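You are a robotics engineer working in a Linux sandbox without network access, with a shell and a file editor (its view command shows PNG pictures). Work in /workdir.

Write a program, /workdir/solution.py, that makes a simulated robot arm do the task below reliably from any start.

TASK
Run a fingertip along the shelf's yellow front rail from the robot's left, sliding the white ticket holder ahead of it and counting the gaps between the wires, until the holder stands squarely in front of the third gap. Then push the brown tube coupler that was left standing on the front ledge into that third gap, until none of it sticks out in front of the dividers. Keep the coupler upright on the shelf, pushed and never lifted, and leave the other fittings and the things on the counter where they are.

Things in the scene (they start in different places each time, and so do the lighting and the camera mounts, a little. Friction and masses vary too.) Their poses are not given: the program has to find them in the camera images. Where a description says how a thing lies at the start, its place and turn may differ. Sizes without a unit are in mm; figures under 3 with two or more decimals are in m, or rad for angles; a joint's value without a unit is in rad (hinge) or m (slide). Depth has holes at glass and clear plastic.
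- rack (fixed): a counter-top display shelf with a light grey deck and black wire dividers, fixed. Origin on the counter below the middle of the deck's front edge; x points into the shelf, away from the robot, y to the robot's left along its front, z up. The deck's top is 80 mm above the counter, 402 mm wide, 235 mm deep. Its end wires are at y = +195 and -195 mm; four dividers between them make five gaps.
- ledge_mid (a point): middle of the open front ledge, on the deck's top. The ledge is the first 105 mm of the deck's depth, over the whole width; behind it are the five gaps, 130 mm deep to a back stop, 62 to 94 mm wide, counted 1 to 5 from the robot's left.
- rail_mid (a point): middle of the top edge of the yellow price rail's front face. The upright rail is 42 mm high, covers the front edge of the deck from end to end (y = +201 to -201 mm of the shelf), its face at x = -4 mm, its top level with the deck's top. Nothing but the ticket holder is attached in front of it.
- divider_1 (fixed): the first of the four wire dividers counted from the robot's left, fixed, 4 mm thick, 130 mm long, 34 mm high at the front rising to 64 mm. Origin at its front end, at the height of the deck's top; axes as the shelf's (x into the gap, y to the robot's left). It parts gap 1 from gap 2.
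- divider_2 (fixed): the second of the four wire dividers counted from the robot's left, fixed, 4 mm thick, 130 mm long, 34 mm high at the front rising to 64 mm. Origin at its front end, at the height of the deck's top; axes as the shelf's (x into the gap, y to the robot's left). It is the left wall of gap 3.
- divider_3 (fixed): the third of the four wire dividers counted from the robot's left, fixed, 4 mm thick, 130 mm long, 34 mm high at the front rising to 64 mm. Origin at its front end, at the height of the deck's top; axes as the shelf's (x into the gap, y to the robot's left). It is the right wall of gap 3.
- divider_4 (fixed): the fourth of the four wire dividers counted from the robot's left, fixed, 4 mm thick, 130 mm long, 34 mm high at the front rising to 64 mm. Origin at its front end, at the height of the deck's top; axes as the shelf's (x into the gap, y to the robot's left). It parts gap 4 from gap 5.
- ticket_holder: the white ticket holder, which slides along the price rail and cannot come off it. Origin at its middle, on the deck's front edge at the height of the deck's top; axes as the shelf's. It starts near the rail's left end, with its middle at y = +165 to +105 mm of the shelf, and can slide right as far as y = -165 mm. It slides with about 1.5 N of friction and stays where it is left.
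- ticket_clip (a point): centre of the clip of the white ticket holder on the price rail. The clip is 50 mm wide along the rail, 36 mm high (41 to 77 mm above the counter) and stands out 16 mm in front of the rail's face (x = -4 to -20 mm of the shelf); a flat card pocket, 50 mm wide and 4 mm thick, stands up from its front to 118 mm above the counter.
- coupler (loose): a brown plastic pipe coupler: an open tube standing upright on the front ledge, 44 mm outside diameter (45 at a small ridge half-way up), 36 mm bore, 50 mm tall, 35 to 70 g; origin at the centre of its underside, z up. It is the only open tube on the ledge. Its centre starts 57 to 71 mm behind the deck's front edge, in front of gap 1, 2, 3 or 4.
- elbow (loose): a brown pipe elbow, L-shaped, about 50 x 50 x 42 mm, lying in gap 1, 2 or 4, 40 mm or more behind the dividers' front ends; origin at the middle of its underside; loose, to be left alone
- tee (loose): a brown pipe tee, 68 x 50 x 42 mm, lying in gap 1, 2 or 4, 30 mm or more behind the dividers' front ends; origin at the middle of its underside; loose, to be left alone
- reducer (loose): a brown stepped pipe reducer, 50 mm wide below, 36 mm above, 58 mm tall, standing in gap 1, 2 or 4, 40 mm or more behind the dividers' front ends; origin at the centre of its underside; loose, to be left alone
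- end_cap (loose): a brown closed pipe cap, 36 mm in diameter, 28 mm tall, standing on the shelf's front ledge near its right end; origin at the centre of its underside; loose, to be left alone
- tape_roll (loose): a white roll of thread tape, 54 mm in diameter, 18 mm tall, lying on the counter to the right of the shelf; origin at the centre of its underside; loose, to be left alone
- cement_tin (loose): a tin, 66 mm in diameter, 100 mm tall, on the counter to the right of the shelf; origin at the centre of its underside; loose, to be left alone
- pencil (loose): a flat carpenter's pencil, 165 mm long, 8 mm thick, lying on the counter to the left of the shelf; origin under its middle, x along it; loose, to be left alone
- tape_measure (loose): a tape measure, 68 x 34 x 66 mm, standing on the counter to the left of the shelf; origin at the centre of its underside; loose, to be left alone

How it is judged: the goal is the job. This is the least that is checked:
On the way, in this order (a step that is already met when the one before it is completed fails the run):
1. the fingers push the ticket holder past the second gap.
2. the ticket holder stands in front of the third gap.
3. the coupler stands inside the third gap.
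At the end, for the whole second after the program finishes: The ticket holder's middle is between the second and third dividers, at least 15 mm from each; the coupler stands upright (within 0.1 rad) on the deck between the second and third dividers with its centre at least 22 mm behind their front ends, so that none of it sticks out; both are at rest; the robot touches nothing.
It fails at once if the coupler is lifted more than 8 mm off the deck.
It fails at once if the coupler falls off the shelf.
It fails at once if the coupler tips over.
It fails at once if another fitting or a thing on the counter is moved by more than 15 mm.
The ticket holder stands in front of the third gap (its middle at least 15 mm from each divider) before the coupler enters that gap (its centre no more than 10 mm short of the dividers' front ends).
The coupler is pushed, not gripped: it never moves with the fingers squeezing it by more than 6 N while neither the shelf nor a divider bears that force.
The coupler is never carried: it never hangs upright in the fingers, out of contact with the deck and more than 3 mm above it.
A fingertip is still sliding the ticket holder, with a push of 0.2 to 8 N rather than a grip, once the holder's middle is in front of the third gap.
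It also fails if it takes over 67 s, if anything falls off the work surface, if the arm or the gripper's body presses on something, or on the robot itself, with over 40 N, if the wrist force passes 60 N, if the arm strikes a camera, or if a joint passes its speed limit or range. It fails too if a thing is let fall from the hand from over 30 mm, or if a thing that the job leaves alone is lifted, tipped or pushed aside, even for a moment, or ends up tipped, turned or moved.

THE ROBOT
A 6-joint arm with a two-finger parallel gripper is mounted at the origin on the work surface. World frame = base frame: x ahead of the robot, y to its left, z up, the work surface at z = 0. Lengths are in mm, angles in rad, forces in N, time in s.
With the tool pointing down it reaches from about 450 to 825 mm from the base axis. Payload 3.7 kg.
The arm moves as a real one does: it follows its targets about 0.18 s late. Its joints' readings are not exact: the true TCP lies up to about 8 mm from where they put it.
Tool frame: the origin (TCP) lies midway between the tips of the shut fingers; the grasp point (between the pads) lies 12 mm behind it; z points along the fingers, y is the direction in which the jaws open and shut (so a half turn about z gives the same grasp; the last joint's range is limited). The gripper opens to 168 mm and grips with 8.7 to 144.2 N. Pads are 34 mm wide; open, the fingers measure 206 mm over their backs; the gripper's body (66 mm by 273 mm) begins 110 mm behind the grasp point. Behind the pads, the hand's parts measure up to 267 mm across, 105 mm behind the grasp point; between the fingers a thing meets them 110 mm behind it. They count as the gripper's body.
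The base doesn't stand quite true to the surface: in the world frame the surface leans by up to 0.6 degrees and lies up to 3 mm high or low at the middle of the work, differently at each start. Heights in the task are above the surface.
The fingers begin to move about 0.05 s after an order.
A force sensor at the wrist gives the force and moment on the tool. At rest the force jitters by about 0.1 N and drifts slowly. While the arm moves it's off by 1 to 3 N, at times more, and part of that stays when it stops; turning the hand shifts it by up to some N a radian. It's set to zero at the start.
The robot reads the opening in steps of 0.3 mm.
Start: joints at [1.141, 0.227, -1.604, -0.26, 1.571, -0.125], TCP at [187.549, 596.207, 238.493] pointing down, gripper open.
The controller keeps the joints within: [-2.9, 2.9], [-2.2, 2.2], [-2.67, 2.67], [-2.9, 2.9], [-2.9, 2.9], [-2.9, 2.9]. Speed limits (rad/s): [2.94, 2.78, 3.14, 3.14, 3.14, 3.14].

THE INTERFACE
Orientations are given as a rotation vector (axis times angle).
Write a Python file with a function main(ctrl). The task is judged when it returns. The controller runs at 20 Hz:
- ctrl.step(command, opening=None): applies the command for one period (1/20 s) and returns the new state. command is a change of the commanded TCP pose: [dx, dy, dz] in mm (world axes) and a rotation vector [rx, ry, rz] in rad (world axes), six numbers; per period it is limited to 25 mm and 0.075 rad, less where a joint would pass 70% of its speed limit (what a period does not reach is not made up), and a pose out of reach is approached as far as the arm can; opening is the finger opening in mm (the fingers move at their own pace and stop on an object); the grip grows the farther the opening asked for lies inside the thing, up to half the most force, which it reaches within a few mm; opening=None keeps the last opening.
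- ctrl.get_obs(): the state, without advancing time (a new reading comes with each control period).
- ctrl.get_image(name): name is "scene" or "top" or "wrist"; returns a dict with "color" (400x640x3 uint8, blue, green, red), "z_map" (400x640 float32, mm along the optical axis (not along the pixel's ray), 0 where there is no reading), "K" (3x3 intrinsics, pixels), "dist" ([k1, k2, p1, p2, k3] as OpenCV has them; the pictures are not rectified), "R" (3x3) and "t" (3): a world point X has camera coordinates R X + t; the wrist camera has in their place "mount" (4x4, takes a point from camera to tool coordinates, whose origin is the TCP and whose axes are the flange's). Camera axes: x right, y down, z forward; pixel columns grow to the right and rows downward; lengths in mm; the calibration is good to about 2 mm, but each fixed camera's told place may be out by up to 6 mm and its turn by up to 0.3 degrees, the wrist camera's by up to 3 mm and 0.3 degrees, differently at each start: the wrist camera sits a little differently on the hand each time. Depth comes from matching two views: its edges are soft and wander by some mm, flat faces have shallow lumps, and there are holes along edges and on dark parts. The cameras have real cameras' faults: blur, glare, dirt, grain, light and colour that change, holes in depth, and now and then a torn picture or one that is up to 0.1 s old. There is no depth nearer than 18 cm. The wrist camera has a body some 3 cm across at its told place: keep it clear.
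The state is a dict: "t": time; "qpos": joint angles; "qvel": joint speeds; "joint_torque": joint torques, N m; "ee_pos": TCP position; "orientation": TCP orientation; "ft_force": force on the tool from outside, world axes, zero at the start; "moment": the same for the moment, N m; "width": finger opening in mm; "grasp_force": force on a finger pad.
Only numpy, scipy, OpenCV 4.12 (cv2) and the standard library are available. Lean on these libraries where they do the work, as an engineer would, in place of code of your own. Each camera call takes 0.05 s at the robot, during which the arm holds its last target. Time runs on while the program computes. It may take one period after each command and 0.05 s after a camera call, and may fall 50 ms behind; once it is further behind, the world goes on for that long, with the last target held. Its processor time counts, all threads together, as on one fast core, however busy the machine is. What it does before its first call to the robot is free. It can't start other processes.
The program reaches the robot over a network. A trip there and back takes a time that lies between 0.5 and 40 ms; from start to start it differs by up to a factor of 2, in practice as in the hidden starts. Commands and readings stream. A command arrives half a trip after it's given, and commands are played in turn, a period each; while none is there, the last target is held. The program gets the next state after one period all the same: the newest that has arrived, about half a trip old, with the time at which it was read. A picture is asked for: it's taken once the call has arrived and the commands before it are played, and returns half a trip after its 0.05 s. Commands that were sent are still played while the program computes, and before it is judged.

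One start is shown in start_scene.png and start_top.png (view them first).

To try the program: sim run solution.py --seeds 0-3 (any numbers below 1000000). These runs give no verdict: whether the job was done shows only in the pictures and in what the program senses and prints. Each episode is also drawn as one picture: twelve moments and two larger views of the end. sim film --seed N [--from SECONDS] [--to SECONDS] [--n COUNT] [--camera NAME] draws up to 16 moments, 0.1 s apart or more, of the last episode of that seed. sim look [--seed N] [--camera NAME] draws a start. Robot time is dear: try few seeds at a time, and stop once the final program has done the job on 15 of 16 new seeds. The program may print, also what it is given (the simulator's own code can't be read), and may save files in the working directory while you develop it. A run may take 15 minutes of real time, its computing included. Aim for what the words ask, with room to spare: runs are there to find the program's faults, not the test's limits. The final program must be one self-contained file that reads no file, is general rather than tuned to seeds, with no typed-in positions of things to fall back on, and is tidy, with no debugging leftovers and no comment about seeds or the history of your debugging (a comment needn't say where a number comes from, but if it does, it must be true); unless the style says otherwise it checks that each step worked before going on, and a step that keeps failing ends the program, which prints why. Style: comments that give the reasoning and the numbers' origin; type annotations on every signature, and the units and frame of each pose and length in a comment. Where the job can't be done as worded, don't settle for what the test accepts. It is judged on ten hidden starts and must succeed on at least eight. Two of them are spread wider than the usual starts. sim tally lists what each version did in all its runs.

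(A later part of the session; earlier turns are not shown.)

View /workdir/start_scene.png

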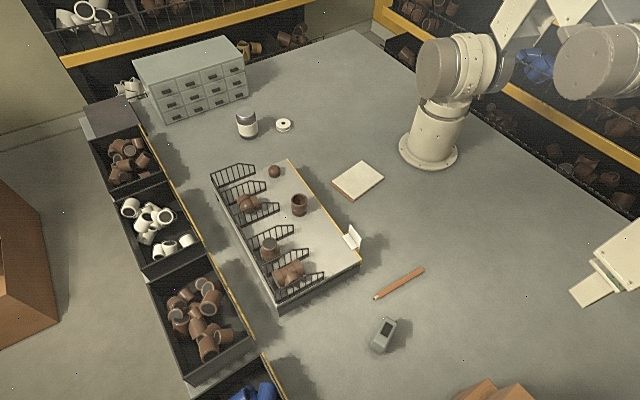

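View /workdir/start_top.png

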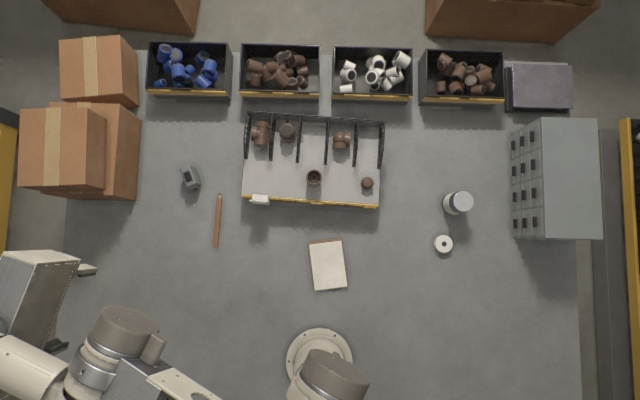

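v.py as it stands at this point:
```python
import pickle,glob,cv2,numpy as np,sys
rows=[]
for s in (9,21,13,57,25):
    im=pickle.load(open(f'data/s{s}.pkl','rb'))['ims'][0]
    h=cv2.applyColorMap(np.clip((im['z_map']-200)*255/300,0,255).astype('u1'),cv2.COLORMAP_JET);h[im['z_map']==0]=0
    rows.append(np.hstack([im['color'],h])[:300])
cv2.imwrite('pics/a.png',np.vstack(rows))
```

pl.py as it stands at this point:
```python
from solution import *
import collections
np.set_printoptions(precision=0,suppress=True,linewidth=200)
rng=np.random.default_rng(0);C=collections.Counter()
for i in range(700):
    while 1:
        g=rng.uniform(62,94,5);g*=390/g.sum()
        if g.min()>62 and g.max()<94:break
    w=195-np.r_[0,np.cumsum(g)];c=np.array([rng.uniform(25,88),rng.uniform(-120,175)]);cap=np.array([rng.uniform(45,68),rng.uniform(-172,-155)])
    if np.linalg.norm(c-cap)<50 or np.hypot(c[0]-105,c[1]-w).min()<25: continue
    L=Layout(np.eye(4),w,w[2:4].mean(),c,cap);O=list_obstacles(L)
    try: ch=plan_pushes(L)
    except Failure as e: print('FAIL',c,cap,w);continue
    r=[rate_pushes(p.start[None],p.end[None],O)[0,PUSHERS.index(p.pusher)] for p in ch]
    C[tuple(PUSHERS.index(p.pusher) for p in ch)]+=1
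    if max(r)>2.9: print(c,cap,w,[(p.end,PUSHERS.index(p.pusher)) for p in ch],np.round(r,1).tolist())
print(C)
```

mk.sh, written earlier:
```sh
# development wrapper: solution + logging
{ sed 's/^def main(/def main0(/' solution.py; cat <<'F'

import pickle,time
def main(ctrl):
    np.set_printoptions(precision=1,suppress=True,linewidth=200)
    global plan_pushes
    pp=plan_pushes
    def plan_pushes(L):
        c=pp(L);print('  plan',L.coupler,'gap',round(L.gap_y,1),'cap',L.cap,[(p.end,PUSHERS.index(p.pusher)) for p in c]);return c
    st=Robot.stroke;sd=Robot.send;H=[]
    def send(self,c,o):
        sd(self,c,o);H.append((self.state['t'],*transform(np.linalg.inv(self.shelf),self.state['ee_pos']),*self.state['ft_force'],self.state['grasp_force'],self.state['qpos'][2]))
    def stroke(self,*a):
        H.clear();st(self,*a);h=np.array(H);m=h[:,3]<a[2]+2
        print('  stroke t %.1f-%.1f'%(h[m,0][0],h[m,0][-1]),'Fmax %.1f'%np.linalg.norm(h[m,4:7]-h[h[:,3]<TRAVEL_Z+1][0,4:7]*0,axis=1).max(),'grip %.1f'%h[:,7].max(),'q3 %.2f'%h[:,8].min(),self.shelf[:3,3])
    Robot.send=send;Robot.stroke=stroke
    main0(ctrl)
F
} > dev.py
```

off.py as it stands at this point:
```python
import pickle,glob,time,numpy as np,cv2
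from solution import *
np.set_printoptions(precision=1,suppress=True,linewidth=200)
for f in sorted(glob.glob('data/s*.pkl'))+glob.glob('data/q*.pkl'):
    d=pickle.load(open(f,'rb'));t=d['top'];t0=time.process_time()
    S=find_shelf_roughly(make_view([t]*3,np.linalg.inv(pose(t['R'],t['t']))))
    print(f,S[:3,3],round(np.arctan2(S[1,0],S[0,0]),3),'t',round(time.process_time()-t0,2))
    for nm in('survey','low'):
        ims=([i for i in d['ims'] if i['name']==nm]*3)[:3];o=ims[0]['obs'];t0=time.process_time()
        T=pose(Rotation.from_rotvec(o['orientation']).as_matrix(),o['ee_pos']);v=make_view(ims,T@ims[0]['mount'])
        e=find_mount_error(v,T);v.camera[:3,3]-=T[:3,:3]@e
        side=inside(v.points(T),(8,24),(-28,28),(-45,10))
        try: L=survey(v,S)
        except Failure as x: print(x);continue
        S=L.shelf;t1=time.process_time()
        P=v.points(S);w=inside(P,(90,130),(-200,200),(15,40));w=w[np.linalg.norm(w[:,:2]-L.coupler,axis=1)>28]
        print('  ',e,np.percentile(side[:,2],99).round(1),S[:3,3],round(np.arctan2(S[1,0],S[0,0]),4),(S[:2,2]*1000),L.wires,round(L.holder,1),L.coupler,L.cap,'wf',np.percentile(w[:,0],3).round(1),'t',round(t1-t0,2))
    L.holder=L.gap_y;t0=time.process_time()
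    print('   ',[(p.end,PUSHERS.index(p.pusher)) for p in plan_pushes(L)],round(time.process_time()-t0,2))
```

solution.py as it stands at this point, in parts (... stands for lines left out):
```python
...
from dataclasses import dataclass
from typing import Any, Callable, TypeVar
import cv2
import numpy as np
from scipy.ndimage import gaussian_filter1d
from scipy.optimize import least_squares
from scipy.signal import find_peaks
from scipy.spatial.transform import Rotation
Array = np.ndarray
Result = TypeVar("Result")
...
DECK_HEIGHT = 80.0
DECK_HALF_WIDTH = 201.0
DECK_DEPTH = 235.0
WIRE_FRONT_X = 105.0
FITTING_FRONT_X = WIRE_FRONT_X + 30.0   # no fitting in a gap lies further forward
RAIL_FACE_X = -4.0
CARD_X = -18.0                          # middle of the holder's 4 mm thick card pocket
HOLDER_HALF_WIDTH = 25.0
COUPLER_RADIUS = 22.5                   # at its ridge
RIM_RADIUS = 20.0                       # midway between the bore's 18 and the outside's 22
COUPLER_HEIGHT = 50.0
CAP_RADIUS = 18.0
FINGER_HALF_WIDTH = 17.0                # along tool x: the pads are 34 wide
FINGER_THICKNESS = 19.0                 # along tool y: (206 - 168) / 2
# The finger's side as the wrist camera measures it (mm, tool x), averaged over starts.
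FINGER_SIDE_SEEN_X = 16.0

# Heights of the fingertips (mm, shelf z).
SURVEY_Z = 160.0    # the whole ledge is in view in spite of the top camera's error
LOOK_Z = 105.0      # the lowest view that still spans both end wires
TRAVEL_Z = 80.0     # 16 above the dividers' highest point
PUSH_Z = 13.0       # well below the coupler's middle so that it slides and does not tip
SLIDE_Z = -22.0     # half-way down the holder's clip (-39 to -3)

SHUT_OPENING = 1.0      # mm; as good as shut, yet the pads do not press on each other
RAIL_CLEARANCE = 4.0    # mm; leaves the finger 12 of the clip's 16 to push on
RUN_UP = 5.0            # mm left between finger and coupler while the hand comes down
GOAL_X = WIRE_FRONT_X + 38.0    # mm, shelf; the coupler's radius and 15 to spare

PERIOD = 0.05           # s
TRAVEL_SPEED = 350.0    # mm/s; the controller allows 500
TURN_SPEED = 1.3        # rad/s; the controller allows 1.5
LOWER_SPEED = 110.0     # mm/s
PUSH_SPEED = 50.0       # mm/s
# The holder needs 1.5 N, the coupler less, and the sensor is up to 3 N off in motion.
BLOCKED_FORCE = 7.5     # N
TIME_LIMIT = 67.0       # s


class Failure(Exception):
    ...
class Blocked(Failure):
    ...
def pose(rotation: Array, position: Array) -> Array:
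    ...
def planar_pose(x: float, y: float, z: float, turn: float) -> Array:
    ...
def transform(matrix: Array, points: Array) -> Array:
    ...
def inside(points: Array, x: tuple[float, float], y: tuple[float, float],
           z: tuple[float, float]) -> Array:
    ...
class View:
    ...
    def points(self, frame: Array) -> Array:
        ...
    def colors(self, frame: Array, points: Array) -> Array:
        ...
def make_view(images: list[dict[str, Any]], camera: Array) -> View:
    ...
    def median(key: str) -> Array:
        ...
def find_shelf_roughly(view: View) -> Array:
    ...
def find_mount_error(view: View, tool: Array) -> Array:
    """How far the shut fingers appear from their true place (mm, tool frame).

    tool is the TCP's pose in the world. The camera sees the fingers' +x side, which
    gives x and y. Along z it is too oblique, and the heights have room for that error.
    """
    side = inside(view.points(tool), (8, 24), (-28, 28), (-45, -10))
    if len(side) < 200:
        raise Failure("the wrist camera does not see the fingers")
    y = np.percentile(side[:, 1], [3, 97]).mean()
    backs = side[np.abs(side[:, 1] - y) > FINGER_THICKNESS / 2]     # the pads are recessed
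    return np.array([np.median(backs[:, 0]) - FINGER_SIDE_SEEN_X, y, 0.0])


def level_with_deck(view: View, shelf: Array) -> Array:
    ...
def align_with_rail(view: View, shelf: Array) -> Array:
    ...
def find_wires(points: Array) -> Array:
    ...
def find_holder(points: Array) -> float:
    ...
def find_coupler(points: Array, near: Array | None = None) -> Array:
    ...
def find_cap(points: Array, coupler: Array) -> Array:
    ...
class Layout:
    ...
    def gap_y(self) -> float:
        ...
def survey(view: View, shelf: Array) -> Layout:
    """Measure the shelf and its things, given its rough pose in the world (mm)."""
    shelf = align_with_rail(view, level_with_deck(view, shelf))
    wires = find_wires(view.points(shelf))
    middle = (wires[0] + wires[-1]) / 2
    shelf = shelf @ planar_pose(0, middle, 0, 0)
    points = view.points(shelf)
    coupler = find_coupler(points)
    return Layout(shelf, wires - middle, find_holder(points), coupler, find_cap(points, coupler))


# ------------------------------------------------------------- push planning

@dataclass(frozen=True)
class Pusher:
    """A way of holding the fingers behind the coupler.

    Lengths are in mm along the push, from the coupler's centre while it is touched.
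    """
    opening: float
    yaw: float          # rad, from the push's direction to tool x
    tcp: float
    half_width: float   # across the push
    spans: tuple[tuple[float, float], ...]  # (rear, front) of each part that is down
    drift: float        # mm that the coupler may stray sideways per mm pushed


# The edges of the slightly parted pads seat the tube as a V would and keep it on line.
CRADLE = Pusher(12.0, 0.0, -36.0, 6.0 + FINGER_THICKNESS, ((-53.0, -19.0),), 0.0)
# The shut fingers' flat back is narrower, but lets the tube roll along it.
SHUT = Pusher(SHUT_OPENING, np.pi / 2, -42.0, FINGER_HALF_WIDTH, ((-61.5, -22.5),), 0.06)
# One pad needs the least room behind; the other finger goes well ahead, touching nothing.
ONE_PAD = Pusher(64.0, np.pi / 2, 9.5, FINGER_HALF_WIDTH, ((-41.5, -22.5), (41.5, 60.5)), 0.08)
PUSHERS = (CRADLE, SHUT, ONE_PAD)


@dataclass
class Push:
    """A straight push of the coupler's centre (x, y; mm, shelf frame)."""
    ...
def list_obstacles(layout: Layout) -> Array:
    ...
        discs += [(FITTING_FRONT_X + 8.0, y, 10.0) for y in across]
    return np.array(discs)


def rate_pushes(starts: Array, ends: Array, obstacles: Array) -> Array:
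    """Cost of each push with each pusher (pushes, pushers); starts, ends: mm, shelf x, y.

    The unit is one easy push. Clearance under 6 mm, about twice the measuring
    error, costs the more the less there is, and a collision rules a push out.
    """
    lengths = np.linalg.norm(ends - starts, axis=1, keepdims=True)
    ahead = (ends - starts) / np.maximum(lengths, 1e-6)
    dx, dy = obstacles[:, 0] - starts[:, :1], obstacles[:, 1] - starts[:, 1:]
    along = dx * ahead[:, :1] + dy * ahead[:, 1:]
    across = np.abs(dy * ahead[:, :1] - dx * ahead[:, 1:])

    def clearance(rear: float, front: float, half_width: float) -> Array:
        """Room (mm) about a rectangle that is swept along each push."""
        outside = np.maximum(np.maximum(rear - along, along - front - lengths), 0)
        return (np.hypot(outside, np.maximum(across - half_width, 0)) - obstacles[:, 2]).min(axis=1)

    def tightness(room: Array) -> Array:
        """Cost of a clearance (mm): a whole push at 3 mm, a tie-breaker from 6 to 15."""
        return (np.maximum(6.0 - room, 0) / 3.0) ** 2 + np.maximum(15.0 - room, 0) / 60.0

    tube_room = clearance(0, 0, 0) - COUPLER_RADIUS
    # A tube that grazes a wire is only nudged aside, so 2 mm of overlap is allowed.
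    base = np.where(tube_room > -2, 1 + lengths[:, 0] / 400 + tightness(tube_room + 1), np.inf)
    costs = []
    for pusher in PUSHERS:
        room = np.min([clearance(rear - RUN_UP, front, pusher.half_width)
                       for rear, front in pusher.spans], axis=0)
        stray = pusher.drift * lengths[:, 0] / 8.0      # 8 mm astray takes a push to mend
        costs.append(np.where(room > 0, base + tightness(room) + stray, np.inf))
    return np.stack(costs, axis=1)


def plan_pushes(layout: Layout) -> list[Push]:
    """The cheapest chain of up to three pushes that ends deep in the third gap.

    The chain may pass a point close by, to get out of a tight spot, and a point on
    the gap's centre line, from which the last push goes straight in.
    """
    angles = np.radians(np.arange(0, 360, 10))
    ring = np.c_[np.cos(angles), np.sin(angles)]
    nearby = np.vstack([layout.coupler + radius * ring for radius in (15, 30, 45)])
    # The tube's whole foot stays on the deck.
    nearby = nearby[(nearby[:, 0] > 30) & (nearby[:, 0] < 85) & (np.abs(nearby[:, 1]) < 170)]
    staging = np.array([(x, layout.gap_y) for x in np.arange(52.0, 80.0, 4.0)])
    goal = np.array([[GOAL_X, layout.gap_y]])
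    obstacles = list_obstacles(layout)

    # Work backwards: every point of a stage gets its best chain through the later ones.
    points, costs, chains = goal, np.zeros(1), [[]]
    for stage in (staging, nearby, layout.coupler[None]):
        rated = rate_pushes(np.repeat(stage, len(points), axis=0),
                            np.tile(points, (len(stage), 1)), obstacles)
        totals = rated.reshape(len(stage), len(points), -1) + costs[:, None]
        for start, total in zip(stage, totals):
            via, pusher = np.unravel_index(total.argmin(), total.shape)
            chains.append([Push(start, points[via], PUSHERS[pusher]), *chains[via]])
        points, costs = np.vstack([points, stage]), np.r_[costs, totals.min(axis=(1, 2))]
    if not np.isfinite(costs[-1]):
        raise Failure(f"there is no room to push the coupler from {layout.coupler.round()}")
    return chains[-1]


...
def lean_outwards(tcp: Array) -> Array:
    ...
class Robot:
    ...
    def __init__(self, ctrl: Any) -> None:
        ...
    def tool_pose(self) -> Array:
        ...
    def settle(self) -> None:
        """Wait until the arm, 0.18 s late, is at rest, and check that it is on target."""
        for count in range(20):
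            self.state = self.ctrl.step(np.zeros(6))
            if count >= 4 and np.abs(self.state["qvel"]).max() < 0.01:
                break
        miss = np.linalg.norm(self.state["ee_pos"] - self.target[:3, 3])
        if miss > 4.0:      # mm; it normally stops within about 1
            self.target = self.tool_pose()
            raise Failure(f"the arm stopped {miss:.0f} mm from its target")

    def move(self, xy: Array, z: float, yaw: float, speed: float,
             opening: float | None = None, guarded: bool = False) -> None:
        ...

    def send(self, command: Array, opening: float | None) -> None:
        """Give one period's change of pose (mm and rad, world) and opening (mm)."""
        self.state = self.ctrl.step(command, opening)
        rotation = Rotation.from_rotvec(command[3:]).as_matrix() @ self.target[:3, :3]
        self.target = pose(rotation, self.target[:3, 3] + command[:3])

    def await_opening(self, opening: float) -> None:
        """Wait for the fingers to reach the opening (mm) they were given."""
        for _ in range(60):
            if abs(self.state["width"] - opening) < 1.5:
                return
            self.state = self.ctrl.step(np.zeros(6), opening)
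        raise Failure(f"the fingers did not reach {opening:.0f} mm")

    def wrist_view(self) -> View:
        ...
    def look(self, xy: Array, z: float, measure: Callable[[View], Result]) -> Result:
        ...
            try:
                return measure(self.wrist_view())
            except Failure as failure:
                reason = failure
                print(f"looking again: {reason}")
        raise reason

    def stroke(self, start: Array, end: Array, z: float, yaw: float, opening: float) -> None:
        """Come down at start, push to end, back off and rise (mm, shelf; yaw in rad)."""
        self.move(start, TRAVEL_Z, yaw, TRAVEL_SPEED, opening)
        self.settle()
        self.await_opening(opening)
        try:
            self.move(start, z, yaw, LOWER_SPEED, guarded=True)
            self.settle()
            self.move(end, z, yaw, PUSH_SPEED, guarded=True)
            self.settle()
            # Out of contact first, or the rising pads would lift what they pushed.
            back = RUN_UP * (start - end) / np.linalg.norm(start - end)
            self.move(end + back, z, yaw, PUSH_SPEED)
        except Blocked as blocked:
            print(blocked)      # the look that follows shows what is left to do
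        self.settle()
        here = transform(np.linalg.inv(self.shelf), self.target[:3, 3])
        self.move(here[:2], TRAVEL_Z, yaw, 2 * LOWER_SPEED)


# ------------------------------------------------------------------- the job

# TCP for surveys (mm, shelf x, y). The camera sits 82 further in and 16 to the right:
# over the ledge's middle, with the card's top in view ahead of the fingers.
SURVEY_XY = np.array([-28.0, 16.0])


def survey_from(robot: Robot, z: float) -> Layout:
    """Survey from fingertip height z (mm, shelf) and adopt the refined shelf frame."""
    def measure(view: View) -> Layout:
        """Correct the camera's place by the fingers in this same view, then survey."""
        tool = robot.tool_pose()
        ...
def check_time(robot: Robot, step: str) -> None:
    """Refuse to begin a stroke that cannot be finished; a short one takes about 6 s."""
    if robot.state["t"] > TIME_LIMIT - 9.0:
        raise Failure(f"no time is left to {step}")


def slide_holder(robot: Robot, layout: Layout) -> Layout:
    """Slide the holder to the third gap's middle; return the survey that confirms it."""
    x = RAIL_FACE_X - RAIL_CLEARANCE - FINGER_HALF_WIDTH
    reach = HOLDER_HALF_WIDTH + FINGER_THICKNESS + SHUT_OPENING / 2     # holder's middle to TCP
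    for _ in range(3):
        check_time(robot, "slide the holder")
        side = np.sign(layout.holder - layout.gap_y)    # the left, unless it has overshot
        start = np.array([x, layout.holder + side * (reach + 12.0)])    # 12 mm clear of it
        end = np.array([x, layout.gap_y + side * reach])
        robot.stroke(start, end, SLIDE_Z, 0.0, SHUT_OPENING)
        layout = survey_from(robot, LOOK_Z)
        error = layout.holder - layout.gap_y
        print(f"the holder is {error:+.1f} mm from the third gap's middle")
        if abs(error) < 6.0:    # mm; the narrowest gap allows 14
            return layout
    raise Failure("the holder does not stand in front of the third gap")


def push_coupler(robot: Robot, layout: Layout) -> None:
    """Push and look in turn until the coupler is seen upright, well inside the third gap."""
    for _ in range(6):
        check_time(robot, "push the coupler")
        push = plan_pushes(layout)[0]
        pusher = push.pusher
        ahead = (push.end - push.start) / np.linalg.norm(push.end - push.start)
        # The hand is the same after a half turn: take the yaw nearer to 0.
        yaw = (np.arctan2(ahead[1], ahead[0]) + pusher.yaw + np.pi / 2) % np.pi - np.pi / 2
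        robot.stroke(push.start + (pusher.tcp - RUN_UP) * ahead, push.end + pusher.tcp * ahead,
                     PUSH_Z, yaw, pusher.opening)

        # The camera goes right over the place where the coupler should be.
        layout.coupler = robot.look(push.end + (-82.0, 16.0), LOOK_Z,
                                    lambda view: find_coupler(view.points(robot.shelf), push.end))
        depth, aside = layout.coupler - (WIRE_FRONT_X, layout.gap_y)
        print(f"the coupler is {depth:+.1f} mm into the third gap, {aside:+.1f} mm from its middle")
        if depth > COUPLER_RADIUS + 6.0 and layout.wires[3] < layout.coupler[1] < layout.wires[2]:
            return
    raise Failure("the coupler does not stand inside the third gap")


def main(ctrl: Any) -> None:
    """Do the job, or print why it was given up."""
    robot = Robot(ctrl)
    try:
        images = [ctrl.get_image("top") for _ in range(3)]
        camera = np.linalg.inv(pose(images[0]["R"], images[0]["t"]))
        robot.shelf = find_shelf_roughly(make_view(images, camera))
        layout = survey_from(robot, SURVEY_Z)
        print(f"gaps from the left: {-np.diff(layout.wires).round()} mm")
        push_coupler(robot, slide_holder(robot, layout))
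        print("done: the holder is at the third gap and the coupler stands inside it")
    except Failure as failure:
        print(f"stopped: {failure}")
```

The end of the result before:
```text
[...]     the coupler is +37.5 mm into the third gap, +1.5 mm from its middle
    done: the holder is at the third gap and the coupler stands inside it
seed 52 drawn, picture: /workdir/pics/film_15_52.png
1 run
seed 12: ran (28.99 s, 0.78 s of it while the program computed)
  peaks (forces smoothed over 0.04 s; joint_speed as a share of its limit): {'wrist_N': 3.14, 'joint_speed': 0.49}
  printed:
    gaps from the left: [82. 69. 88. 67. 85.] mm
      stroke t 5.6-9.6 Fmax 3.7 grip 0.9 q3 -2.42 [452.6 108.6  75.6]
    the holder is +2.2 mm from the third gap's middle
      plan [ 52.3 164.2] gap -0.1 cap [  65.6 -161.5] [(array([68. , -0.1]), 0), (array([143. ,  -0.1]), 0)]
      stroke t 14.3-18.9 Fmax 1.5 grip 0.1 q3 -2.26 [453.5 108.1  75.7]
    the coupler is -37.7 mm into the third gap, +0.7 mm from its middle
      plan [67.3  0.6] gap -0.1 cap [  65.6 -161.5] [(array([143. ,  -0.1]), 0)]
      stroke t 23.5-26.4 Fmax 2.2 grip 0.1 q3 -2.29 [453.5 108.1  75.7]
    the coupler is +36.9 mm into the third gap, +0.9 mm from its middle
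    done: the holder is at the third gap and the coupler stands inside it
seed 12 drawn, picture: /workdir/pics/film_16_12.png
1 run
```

```bash
cd /workdir; cat > v.py <<'E'
import pickle,glob,numpy as np
from solution import *
for f in sorted(glob.glob('data/s*.pkl')):
    t=pickle.load(open(f,'rb'))['top'];v=make_view([t]*3,np.linalg.inv(pose(t['R'],t['t'])));P=v.points(np.eye(4))
    b=inside(P,(450,900),(300,700),(150,400));m=inside(P,(400,700),(365,520),(45,72))
    print(f,'box',np.percentile(b,[.3,99],axis=0).round().tolist(),'tape',np.median(m,axis=0).round() if len(m) else None)
E
python3 v.py
python3 - <<'E'
s=open('solution.py').read()
def rep(a,b):
    global s
    assert s.count(a)==1,a
    s=s.replace(a,b)
rep("SLIDE_Z = -22.0     # half-way down the holder's clip (-39 to -3)","SLIDE_Z = -10.0     # on the clip (-39 to -3), yet above a tape measure (-14) by the rail's end")
rep("PUSH_SPEED = 50.0       # mm/s","PUSH_SPEED = 40.0       # mm/s; slow enough for the coupler to move without rocking or coasting")
i=s.index("    def clearance(rear");j=s.index("def plan_pushes")
s=s[:i]+'''    def clearance(rear: float, front: float, half_width: float | Array) -> Array:
        """Room (mm) about a rectangle that is swept along each push."""
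        outside = np.maximum(np.maximum(rear - along, along - front - lengths), 0)
        return (np.hypot(outside, np.maximum(across - half_width, 0)) - obstacles[:, 2]).min(axis=1)

    def tightness(room: Array) -> Array:
        """Cost of a clearance (mm): a whole push at 3 mm, a tie-breaker from 6 to 15."""
        return (np.maximum(6.0 - room, 0) / 3.0) ** 2 + np.maximum(15.0 - room, 0) / 60.0

    # A tube that grazes a wire is only nudged aside, so it is allowed 2 mm more than the fingers.
    tube_passes = clearance(0, 0, 0) > COUPLER_RADIUS - 2
    costs = []
    for pusher in PUSHERS:
        finger_room = np.min([clearance(rear - RUN_UP, front, pusher.half_width)
                              for rear, front in pusher.spans], axis=0)
        tube_room = clearance(0, 0, pusher.drift * np.clip(along, 0, lengths)) - COUPLER_RADIUS + 2
        # 400 mm of pushing takes as long as another push and look; so does mending 8 mm of drift.
        effort = 1 + lengths[:, 0] * (1 / 400 + pusher.drift / 8)
        cost = effort + tightness(finger_room) + tightness(tube_room)
        costs.append(np.where(tube_passes & (finger_room > 0), cost, np.inf))
    return np.stack(costs, axis=1)


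'''+s[j:]
rep("np.pi / 2, -42.0, FINGER_HALF_WIDTH, ((-61.5, -22.5),), 0.06)","np.pi / 2, -42.0, FINGER_HALF_WIDTH, ((-61.5, -22.5),), 0.07)")
rep("(41.5, 60.5)), 0.08)","(41.5, 60.5)), 0.07)")
rep("drift: float        # mm that the coupler may stray sideways per mm pushed","drift: float        # mm the coupler may stray per mm pushed; 0.07 was seen on a flat face")
rep("    reach = HOLDER_HALF_WIDTH + FINGER_THICKNESS + SHUT_OPENING / 2     # holder's middle to TCP\n",
"    # From the holder's middle to the TCP; measured, it is 1.5 less than these sizes add up to.\n    reach = HOLDER_HALF_WIDTH + FINGER_THICKNESS + SHUT_OPENING / 2 - 1.5\n")
rep("(reach + 12.0)])    # 12 mm clear of it","(reach + 13.0)])    # well clear of it")
open('solution.py','w').write(s)
E
python3 pl.py | tail -22
```

```text
data/s13.pkl box [[486.0, 592.0, 150.0], [723.0, 699.0, 256.0]] tape [430. 511.  57.]
data/s21.pkl box [[481.0, 584.0, 150.0], [722.0, 698.0, 261.0]] tape [549. 411.  63.]
data/s25.pkl box [[475.0, 593.0, 150.0], [688.0, 698.0, 249.0]] tape [570. 388.  55.]
data/s57.pkl box [[480.0, 601.0, 151.0], [708.0, 699.0, 246.0]] tape [566. 427.  48.]
data/s9.pkl box [[490.0, 602.0, 151.0], [701.0, 699.0, 247.0]] tape [538. 412.  52.]
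[ 86. -96.] [  48. -162.] [ 195.  108.   28.  -56. -122. -195.] [(array([ 71., -96.]), 2), (array([ 52., -14.]), 2), (array([143., -14.]), 0)] [5.4, 3.0, 1.3]
[  81. -103.] [  60. -157.] [ 195.  114.   44.  -32. -117. -195.] [(array([ 65., -61.]), 1), (array([68.,  6.]), 0), (array([143.,   6.]), 0)] [5.8, 1.2, 1.3]
[ 87. -79.] [  60. -168.] [ 195.  124.   45.  -39. -124. -195.] [(array([52.,  3.]), 2), (array([143.,   3.]), 0)] [4.9, 1.3]
[ 58. -98.] [  60. -158.] [ 195.  132.   57.  -29. -111. -195.] [(array([ 35., -78.]), 1), (array([76., 14.]), 0), (array([143.,  14.]), 0)] [2.9, 1.3, 1.2]
[  84. -108.] [  65. -166.] [ 195.  124.   30.  -52. -127. -195.] [(array([  39., -108.]), 2), (array([ 76., -11.]), 1), (array([143., -11.]), 0)] [4.9, 2.3, 1.2]
[ 86. -90.] [  55. -167.] [ 195.  117.   52.  -40. -123. -195.] [(array([ 71., -90.]), 2), (array([64.,  6.]), 2), (array([143.,   6.]), 0)] [4.3, 2.2, 1.2]
[87. 66.] [  53. -168.] [ 195.  111.   27.  -43. -121. -195.] [(array([52., -8.]), 2), (array([143.,  -8.]), 0)] [4.8, 1.4]
[ 85. -96.] [  52. -165.] [ 195.  115.   50.  -30. -112. -195.] [(array([72., 10.]), 1), (array([143.,  10.]), 0)] [6.7, 1.2]
FAIL [ 87. 172.] [  51. -168.] [ 195.  119.   28.  -62. -131. -195.]
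[86. 69.] [  64. -159.] [ 195.  109.   32.  -43. -133. -195.] [(array([71., 69.]), 2), (array([68., -5.]), 0), (array([143.,  -5.]), 0)] [4.7, 1.3, 1.3]
[85. 81.] [  53. -168.] [ 195.  106.   34.  -32. -125. -195.] [(array([ 70., 107.]), 2), (array([68.,  1.]), 0), (array([143.,   1.]), 0)] [3.1, 1.4, 1.4]
[87. -5.] [  49. -168.] [ 195.  116.   51.  -26. -119. -195.] [(array([143.,  13.]), 1)] [3.5]
[88. 81.] [  48. -164.] [ 195.  125.   33.  -36. -106. -195.] [(array([ 72., 123.]), 2), (array([72., -1.]), 0), (array([143.,  -1.]), 0)] [3.3, 1.5, 1.3]
[  31. -113.] [  58. -160.] [ 195.  129.   37.  -39. -104. -195.] [(array([76., -1.]), 1), (array([143.,  -1.]), 0)] [3.0, 1.2]
[35. 13.] [  60. -168.] [ 195.  122.   51.  -26. -104. -195.] [(array([143.,  13.]), 2)] [2.9]
[ 87. -32.] [  58. -159.] [ 195.  114.   29.  -53. -120. -195.] [(array([143., -12.]), 1)] [3.1]
[  83. -105.] [  64. -155.] [ 195.  131.   39.  -44. -126. -195.] [(array([  38., -105.]), 2), (array([76., -2.]), 1), (array([143.,  -2.]), 0)] [3.4, 2.7, 1.2]
[ 80. 173.] [  53. -166.] [ 195.  119.   32.  -45. -118. -195.] [(array([64., -6.]), 1), (array([143.,  -6.]), 0)] [3.4, 1.3]
[  80. -105.] [  49. -159.] [ 195.  107.   42.  -35. -125. -195.] [(array([56.,  4.]), 1), (array([143.,   4.]), 0)] [3.2, 1.3]
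[ 45. -13.] [  54. -172.] [ 195.  107.   20.  -44. -108. -195.] [(array([143., -12.]), 0)] [2.9]
Counter({(0, 0): 438, (1, 0): 43, (0,): 42, (2, 0): 36, (2, 0, 0): 29, (1, 0, 0): 20, (0, 0, 0): 18, (2,): 10, (1,): 7, (1, 2, 0): 5, (2, 2, 0): 5, (2, 1, 0): 2, (1, 1, 0): 1})
```

```bash
cd /workdir; python3 - <<'E'
s=open('solution.py').read()
def rep(a,b):
    global s
    assert s.count(a)==1,a
    s=s.replace(a,b)
rep('''# The finger's side as the wrist camera measures it (mm, tool x), averaged over starts.
FINGER_SIDE_SEEN_X = 16.0
''','')
rep("- FINGER_SIDE_SEEN_X","- FINGER_HALF_WIDTH")
rep("Pusher(12.0, 0.0, -36.0, 6.0 + FINGER_THICKNESS, ((-53.0, -19.0),), 0.0)","Pusher(12.0, 0.0, -36.5, 6.0 + FINGER_THICKNESS, ((-53.5, -19.5),), 0.0)")
rep("# The edges of the slightly parted pads seat the tube as a V would and keep it on line.\n",
"# The edges of the slightly parted pads seat the tube as a V would and keep it on line.\n# The seat's distance from the TCP is measured; the others follow from the sizes above.\n")
rep('''a whole push at 3 mm, a tie-breaker from 6 to 15."""
        return (np.maximum(6.0 - room, 0) / 3.0) ** 2''','''a whole push at 4.5 mm, a tie-breaker from 7 to 15."""
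        return (np.maximum(7.0 - room, 0) / 2.5) ** 2''')
rep('''The unit is one easy push. Clearance under 6 mm, about twice the measuring
    error, costs the more the less there is, and a collision rules a push out.''',
'''The unit is one easy push. The arm is too stiff for a force stop to soften a
    collision, so one rules a push out, and so nearly does a clearance as small as
    the measuring error (up to 2 mm, as checked by touching rail, deck and wires).''')
rep('''opening: float) -> None:
        """Come down at start, push to end, back off and rise (mm, shelf; yaw in rad)."""
''','''opening: float) -> Array:
        """Come down at start, push to end, back off and rise (mm, shelf; yaw in rad).

        Returns x, y of the place where the TCP rose, short of end if it was blocked.
        """
''')
rep('''self.target[:3, 3])
        self.move(here[:2], TRAVEL_Z, yaw, 2 * LOWER_SPEED)
''','''self.target[:3, 3])[:2]
        self.move(here, TRAVEL_Z, yaw, 2 * LOWER_SPEED)
        return here
''')
i=s.index("        robot.stroke(push.start");j=s.index("        depth, aside")
s=s[:i]+'''        risen = robot.stroke(push.start + (pusher.tcp - RUN_UP) * ahead,
                             push.end + pusher.tcp * ahead, PUSH_Z, yaw, pusher.opening)

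        # The camera goes right over the place where the coupler should be.
        expected = risen - (pusher.tcp - RUN_UP) * ahead
        layout.coupler = robot.look(expected - CAMERA_OFFSET, LOOK_Z,
                                    lambda view: find_coupler(view.points(robot.shelf), expected))
'''+s[j:]
rep('''# TCP for surveys (mm, shelf x, y). The camera sits 82 further in and 16 to the right:
# over the ledge's middle, with the card's top in view ahead of the fingers.
SURVEY_XY = np.array([-28.0, 16.0])
''','''# The wrist camera's place from the TCP at yaw 0 (mm, shelf x, y), from its told mount.
CAMERA_OFFSET = np.array([82.0, -16.0])
# TCP for surveys (mm, shelf x, y): the camera is over the ledge's middle, and the
# card's top is in view ahead of the fingers.
SURVEY_XY = np.array([WIRE_FRONT_X / 2, 0.0]) - CAMERA_OFFSET
HOLDER_TOLERANCE = 6.0  # mm from the gap's middle; the narrowest gap allows 14
''')
rep("if abs(error) < 6.0:    # mm; the narrowest gap allows 14","if abs(error) < HOLDER_TOLERANCE:")
rep('''def main(''','''def check_holder(robot: Robot, layout: Layout) -> None:
    """Make sure that the work on the coupler has not shifted the holder."""
    holder = robot.look(SURVEY_XY, LOOK_Z, lambda view: find_holder(view.points(robot.shelf)))
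    if abs(holder - layout.gap_y) > HOLDER_TOLERANCE + 2.0:     # 2 mm of measuring error
        raise Failure(f"the holder has shifted to {holder - layout.gap_y:+.0f} mm from the gap's middle")


def main(''')
rep('''        push_coupler(robot, slide_holder(robot, layout))
''','''        layout = slide_holder(robot, layout)
        push_coupler(robot, layout)
        check_holder(robot, layout)
''')
rep('''"""Refuse to begin a stroke that cannot be finished; a short one takes about 6 s."""
    if robot.state["t"] > TIME_LIMIT - 9.0:''','''"""Refuse to begin a stroke too late; with its look, one takes 7 to 11 s."""
    if robot.state["t"] > TIME_LIMIT - 11.0:''')
rep('''        depth, aside = layout.coupler - (WIRE_FRONT_X, layout.gap_y)
        print(f"the coupler is {depth:+.1f} mm into the third gap, {aside:+.1f} mm from its middle")
''','''        depth, aside = layout.coupler - (WIRE_FRONT_X, layout.gap_y)
        print(f"the coupler's centre is {depth:+.1f} mm into the third gap, {aside:+.1f} mm aside")
        # Its radius, and 6 mm to cover the measuring error generously.
''')
open('solution.py','w').write(s)
E
python3 pl.py | tail -1; python3 off.py | cut -c1-190 | head -8; awk 'length>104' solution.py; sed -n '/^# -* motion/,$p' solution.py; sh mk.sh; for s in 44 30 7; do sim run dev.py --seeds $s; done
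```

```text
Counter({(0, 0): 428, (1, 0): 45, (2, 0): 40, (2, 0, 0): 33, (0,): 31, (1, 0, 0): 22, (0, 0, 0): 19, (1, 2, 0): 8, (2,): 8, (1,): 7, (2, 2, 0): 6, (0, 2, 0): 4, (2, 1, 0): 2, (1, 1, 0): 1, (0, 1, 0): 1, (1, 1): 1})
data/s13.pkl [407.8 154.9  80. ] -0.075 t 0.52
   [-1.   0.9  0. ] 2.3 [405.  151.4  77.4] -0.1035 [17.  -3.8] [ 194.8  124.3   46.2  -40.1 -123.  -194.8] 149.9 [ 65.4 126.3] [  66.6 -170.6] wf 106.4 t 0.2
   [-1.   0.9  0. ] 5.5 [405.4 152.4  77.4] -0.1123 [16.9 -3.6] [ 194.4  123.6   45.7  -40.4 -122.8 -194.4] 147.9 [ 64.1 125.8] [  67.2 -170.8] wf 105.3 t 0.26
    [(array([64. ,  2.7]), 0), (array([143. ,   2.7]), 0)] 0.03
data/s21.pkl [477.7  49.2  80. ] -0.15 t 0.59
   [-0.4 -0.2  0. ] 4.5 [475.5  47.5  76.5] -0.1846 [20.1  0.9] [ 194.7  124.5   41.1  -44.1 -122.5 -194.7] 137.5 [79.   5.3] [  57.  -160.3] wf 108.3 t 0.18
   [-0.3 -0.1  0. ] 3.9 [476.2  47.3  76.6] -0.1865 [21.   0.9] [ 194.5  124.4   41.4  -44.3 -121.8 -194.5] 137.2 [78.4  5.3] [  56.9 -160.1] wf 107.2 t 0.24
    [(array([143. ,  -1.4]), 0)] 0.04
        raise Failure(f"the holder has shifted to {holder - layout.gap_y:+.0f} mm from the gap's middle")
# -------------------------------------------------------------------- motion

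def lean_outwards(tcp: Array) -> Array:
    """Rotation (world) that keeps the elbow off its limit with the TCP at tcp (mm, world).

    With the fingers straight down the limit was met at radius + height = 440 mm.
    Nearer than that (plus 20), the hand leans so that the wrist, some 400 mm up,
    stays out. For most shelves it does not lean at all.
    """
    radius = np.hypot(tcp[0], tcp[1])
    angle = np.clip((460.0 - radius - tcp[2]) / 400.0, 0.0, 0.15)
    return Rotation.from_rotvec(angle * np.array([-tcp[1], tcp[0], 0.0]) / radius).as_matrix()


class Robot:
    """Straight, force-guarded moves and looks, given in the shelf frame."""

    def __init__(self, ctrl: Any) -> None:
        self.ctrl = ctrl
        self.state: dict[str, Any] = ctrl.get_obs()
        self.target = self.tool_pose()      # the commanded TCP pose; mm, world
        self.shelf = np.eye(4)              # the shelf's pose; mm, world
        self.mount_error = np.zeros(3)      # mm, tool frame

    def tool_pose(self) -> Array:
        """The TCP's pose as last read (mm, world)."""
        return pose(Rotation.from_rotvec(self.state["orientation"]).as_matrix(), self.state["ee_pos"])

    def settle(self) -> None:
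        """Wait until the arm, 0.18 s late, is at rest, and check that it is on target."""
        for count in range(20):
            self.state = self.ctrl.step(np.zeros(6))
            if count >= 4 and np.abs(self.state["qvel"]).max() < 0.01:
                break
        miss = np.linalg.norm(self.state["ee_pos"] - self.target[:3, 3])
        if miss > 4.0:      # mm; it normally stops within about 1
            self.target = self.tool_pose()
            raise Failure(f"the arm stopped {miss:.0f} mm from its target")

    def move(self, xy: Array, z: float, yaw: float, speed: float,
             opening: float | None = None, guarded: bool = False) -> None:
        """Command a straight move to xy, z (mm, shelf) and yaw (rad) at speed (mm/s).

        opening is in mm. A guarded move starts from rest; if the force changes
        too much it takes back its last commands and raises Blocked.
        """
        goal = self.shelf @ planar_pose(*xy, z, yaw) @ np.diag([1.0, -1.0, -1.0, 1.0])
        goal[:3, :3] = lean_outwards(goal[:3, 3]) @ goal[:3, :3]
        shift = goal[:3, 3] - self.target[:3, 3]
        turn = Rotation.from_matrix(goal[:3, :3] @ self.target[:3, :3].T).as_rotvec()
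        cruise = max(np.linalg.norm(shift) / speed, np.linalg.norm(turn) / TURN_SPEED)
        # Constant speed smoothed over 0.25 s, which keeps inertia out of the force reading.
        shares = np.convolve(np.ones(int(cruise / PERIOD) + 1), np.ones(5))
        commands = np.outer(shares / shares.sum(), np.r_[shift, turn])
        rest_force = self.state["ft_force"]
        for index, command in enumerate(commands):
            self.send(command, opening)
            force = np.linalg.norm(self.state["ft_force"] - rest_force)
            if guarded and force > BLOCKED_FORCE:
                for undone in commands[index::-1][:8]:      # 0.4 s, twice the arm's lag
                    self.send(-undone, opening)
                raise Blocked(f"the fingers were blocked with {force:.0f} N")

    def send(self, command: Array, opening: float | None) -> None:
        """Give one period's change of pose (mm and rad, world) and opening (mm)."""
        self.state = self.ctrl.step(command, opening)
        rotation = Rotation.from_rotvec(command[3:]).as_matrix() @ self.target[:3, :3]
        self.target = pose(rotation, self.target[:3, 3] + command[:3])

    def await_opening(self, opening: float) -> None:
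        """Wait for the fingers to reach the opening (mm) they were given."""
        for _ in range(60):
            if abs(self.state["width"] - opening) < 1.5:
                return
            self.state = self.ctrl.step(np.zeros(6), opening)
        raise Failure(f"the fingers did not reach {opening:.0f} mm")

    def wrist_view(self) -> View:
        """Look through the wrist camera; the arm must be at rest."""
        images = [self.ctrl.get_image("wrist") for _ in range(3)]
        self.state = self.ctrl.get_obs()
        mount = pose(np.eye(3), -self.mount_error) @ images[0]["mount"]
        return make_view(images, self.tool_pose() @ mount)

    def look(self, xy: Array, z: float, measure: Callable[[View], Result]) -> Result:
        """Measure from xy, z (mm, shelf), with the fingers shut and yaw 0.

        If that fails, try from a little aside, which moves glare, dirt and holes.
        """
        for offset in ((0, 0), (-8, 15), (8, -15)):
            self.move(xy + offset, z, 0.0, TRAVEL_SPEED, SHUT_OPENING)
            self.settle()
            self.await_opening(SHUT_OPENING)
            try:
                return measure(self.wrist_view())
            except Failure as failure:
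                reason = failure
                print(f"looking again: {reason}")
        raise reason

    def stroke(self, start: Array, end: Array, z: float, yaw: float, opening: float) -> Array:
        """Come down at start, push to end, back off and rise (mm, shelf; yaw in rad).

        Returns x, y of the place where the TCP rose, short of end if it was blocked.
        """
        self.move(start, TRAVEL_Z, yaw, TRAVEL_SPEED, opening)
        self.settle()
        self.await_opening(opening)
        try:
            self.move(start, z, yaw, LOWER_SPEED, guarded=True)
            self.settle()
            self.move(end, z, yaw, PUSH_SPEED, guarded=True)
            self.settle()
            # Out of contact first, or the rising pads would lift what they pushed.
            back = RUN_UP * (start - end) / np.linalg.norm(start - end)
            self.move(end + back, z, yaw, PUSH_SPEED)
        except Blocked as blocked:
            print(blocked)      # the look that follows shows what is left to do
        self.settle()
        here = transform(np.linalg.inv(self.shelf), self.target[:3, 3])[:2]
        self.move(here, TRAVEL_Z, yaw, 2 * LOWER_SPEED)
        return here


# ------------------------------------------------------------------- the job

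# The wrist camera's place from the TCP at yaw 0 (mm, shelf x, y), from its told mount.
CAMERA_OFFSET = np.array([82.0, -16.0])
# TCP for surveys (mm, shelf x, y): the camera is over the ledge's middle, and the
# card's top is in view ahead of the fingers.
SURVEY_XY = np.array([WIRE_FRONT_X / 2, 0.0]) - CAMERA_OFFSET
HOLDER_TOLERANCE = 6.0  # mm from the gap's middle; the narrowest gap allows 14


def survey_from(robot: Robot, z: float) -> Layout:
    """Survey from fingertip height z (mm, shelf) and adopt the refined shelf frame."""
    def measure(view: View) -> Layout:
        """Correct the camera's place by the fingers in this same view, then survey."""
        tool = robot.tool_pose()
        error = find_mount_error(view, tool)
        robot.mount_error += error
        view.camera[:3, 3] -= tool[:3, :3] @ error
        return survey(view, robot.shelf)

    layout = robot.look(SURVEY_XY, z, measure)
    robot.shelf = layout.shelf
    return layout


def check_time(robot: Robot, step: str) -> None:
    """Refuse to begin a stroke too late; with its look, one takes 7 to 11 s."""
    if robot.state["t"] > TIME_LIMIT - 11.0:
        raise Failure(f"no time is left to {step}")


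def slide_holder(robot: Robot, layout: Layout) -> Layout:
    """Slide the holder to the third gap's middle; return the survey that confirms it."""
    x = RAIL_FACE_X - RAIL_CLEARANCE - FINGER_HALF_WIDTH
    # From the holder's middle to the TCP; measured, it is 1.5 less than these sizes add up to.
    reach = HOLDER_HALF_WIDTH + FINGER_THICKNESS + SHUT_OPENING / 2 - 1.5
    for _ in range(3):
        check_time(robot, "slide the holder")
        side = np.sign(layout.holder - layout.gap_y)    # the left, unless it has overshot
        start = np.array([x, layout.holder + side * (reach + 13.0)])    # well clear of it
        end = np.array([x, layout.gap_y + side * reach])
        robot.stroke(start, end, SLIDE_Z, 0.0, SHUT_OPENING)
        layout = survey_from(robot, LOOK_Z)
        error = layout.holder - layout.gap_y
        print(f"the holder is {error:+.1f} mm from the third gap's middle")
        if abs(error) < HOLDER_TOLERANCE:
            return layout
    raise Failure("the holder does not stand in front of the third gap")


def push_coupler(robot: Robot, layout: Layout) -> None:
    """Push and look in turn until the coupler is seen upright, well inside the third gap."""
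    for _ in range(6):
        check_time(robot, "push the coupler")
        push = plan_pushes(layout)[0]
        pusher = push.pusher
        ahead = (push.end - push.start) / np.linalg.norm(push.end - push.start)
        # The hand is the same after a half turn: take the yaw nearer to 0.
        yaw = (np.arctan2(ahead[1], ahead[0]) + pusher.yaw + np.pi / 2) % np.pi - np.pi / 2
        risen = robot.stroke(push.start + (pusher.tcp - RUN_UP) * ahead,
                             push.end + pusher.tcp * ahead, PUSH_Z, yaw, pusher.opening)

        # The camera goes right over the place where the coupler should be.
        expected = risen - (pusher.tcp - RUN_UP) * ahead
        layout.coupler = robot.look(expected - CAMERA_OFFSET, LOOK_Z,
                                    lambda view: find_coupler(view.points(robot.shelf), expected))
        depth, aside = layout.coupler - (WIRE_FRONT_X, layout.gap_y)
        print(f"the coupler's centre is {depth:+.1f} mm into the third gap, {aside:+.1f} mm aside")
        # Its radius, and 6 mm to cover the measuring error generously.
        if depth > COUPLER_RADIUS + 6.0 and layout.wires[3] < layout.coupler[1] < layout.wires[2]:
            return
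    raise Failure("the coupler does not stand inside the third gap")


def check_holder(robot: Robot, layout: Layout) -> None:
    """Make sure that the work on the coupler has not shifted the holder."""
    holder = robot.look(SURVEY_XY, LOOK_Z, lambda view: find_holder(view.points(robot.shelf)))
    if abs(holder - layout.gap_y) > HOLDER_TOLERANCE + 2.0:     # 2 mm of measuring error
        raise Failure(f"the holder has shifted to {holder - layout.gap_y:+.0f} mm from the gap's middle")


def main(ctrl: Any) -> None:
    """Do the job, or print why it was given up."""
    robot = Robot(ctrl)
    try:
        images = [ctrl.get_image("top") for _ in range(3)]
        camera = np.linalg.inv(pose(images[0]["R"], images[0]["t"]))
        robot.shelf = find_shelf_roughly(make_view(images, camera))
        layout = survey_from(robot, SURVEY_Z)
        print(f"gaps from the left: {-np.diff(layout.wires).round()} mm")
        layout = slide_holder(robot, layout)
        push_coupler(robot, layout)
        check_holder(robot, layout)
        print("done: the holder is at the third gap and the coupler stands inside it")
    except Failure as failure:
        print(f"stopped: {failure}")
seed 44: stopped at 18.23 s: the program stopped with an error, or used up its computing time (18.23 s, 0.41 s of it while the program computed)
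  peaks (forces smoothed over 0.04 s; joint_speed as a share of its limit): {'wrist_N': 3.08, 'joint_speed': 0.38}
  printed:
    Traceback (most recent call last):
      File "/workdir/dev.py", line 658, in main
        main0(ctrl)
        ~~~~~^^^^^^
      File "/workdir/dev.py", line 638, in main0
        push_coupler(robot, layout)
        ~~~~~~~~~~~~^^^^^^^^^^^^^^^
      File "/workdir/dev.py", line 610, in push_coupler
        expected = risen - (pusher.tcp - RUN_UP) * ahead
                   ~~~~~~^~~~~~~~~~~~~~~~~~~~~~~~~~~~~~~
    TypeError: unsupported operand type(s) for -: 'NoneType' and 'float'
    gaps from the left: [73. 82. 74. 79. 85.] mm
      stroke t 5.8-11.1 Fmax 2.8 grip 0.8 q3 -2.57 [440.6  13.4  72.4]
    the holder is +0.7 mm from the third gap's middle
      plan [ 76.  -56.2] gap 3.7 cap [  53.5 -155.9] [(array([56. ,  3.7]), 2), (array([143. ,   3.7]), 0)]
      stroke t 14.9-17.9 Fmax 1.8 grip 0.2 q3 -2.35 [441.3  13.5  73.1]
seed 44 drawn, picture: /workdir/pics/film_17_44.png
1 run
seed 30: stopped at 18.78 s: the program stopped with an error, or used up its computing time (18.78 s, 0.5 s of it while the program computed)
  peaks (forces smoothed over 0.04 s; joint_speed as a share of its limit): {'wrist_N': 3.3, 'joint_speed': 0.32}
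  printed:
    Traceback (most recent call last):
      File "/workdir/dev.py", line 658, in main
        main0(ctrl)
        ~~~~~^^^^^^
      File "/workdir/dev.py", line 638, in main0
        push_coupler(robot, layout)
        ~~~~~~~~~~~~^^^^^^^^^^^^^^^
      File "/workdir/dev.py", line 610, in push_coupler
        expected = risen - (pusher.tcp - RUN_UP) * ahead
                   ~~~~~~^~~~~~~~~~~~~~~~~~~~~~~~~~~~~~~
    TypeError: unsupported operand type(s) for -: 'NoneType' and 'float'
    gaps from the left: [72. 83. 81. 72. 81.] mm
      stroke t 6.0-11.4 Fmax 3.2 grip 0.9 q3 -2.51 [456.7 -17.   71.9]
    the holder is +0.5 mm from the third gap's middle
      plan [ 42.6 -77.5] gap -0.6 cap [  46.3 -157.3] [(array([56. , -0.6]), 2), (array([143. ,  -0.6]), 0)]
      stroke t 15.1-18.4 Fmax 2.3 grip 0.1 q3 -2.32 [456.7 -17.9  72.4]
seed 30 drawn, picture: /workdir/pics/film_18_30.png
1 run
seed 7: stopped at 18.04 s: the program stopped with an error, or used up its computing time (18.04 s, 0.31 s of it while the program computed)
  peaks (forces smoothed over 0.04 s; joint_speed as a share of its limit): {'wrist_N': 3.12, 'joint_speed': 0.3}
  printed:
    Traceback (most recent call last):
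      File "/workdir/dev.py", line 658, in main
        main0(ctrl)
        ~~~~~^^^^^^
      File "/workdir/dev.py", line 638, in main0
        push_coupler(robot, layout)
        ~~~~~~~~~~~~^^^^^^^^^^^^^^^
      File "/workdir/dev.py", line 610, in push_coupler
        expected = risen - (pusher.tcp - RUN_UP) * ahead
                   ~~~~~~^~~~~~~~~~~~~~~~~~~~~~~~~~~~~~~
    TypeError: unsupported operand type(s) for -: 'NoneType' and 'float'
    gaps from the left: [72. 85. 78. 72. 82.] mm
      stroke t 5.8-11.1 Fmax 3.2 grip 0.8 q3 -2.44 [469.8 -39.6  75.6]
    the holder is +0.6 mm from the third gap's middle
      plan [76.4  3.3] gap -0.9 cap [  57.4 -164.1] [(array([143. ,  -0.9]), 0)]
      stroke t 14.7-17.7 Fmax 2.3 grip 0.1 q3 -2.26 [470.1 -40.8  75.8]
seed 7 drawn, picture: /workdir/pics/film_19_7.png
1 run
```

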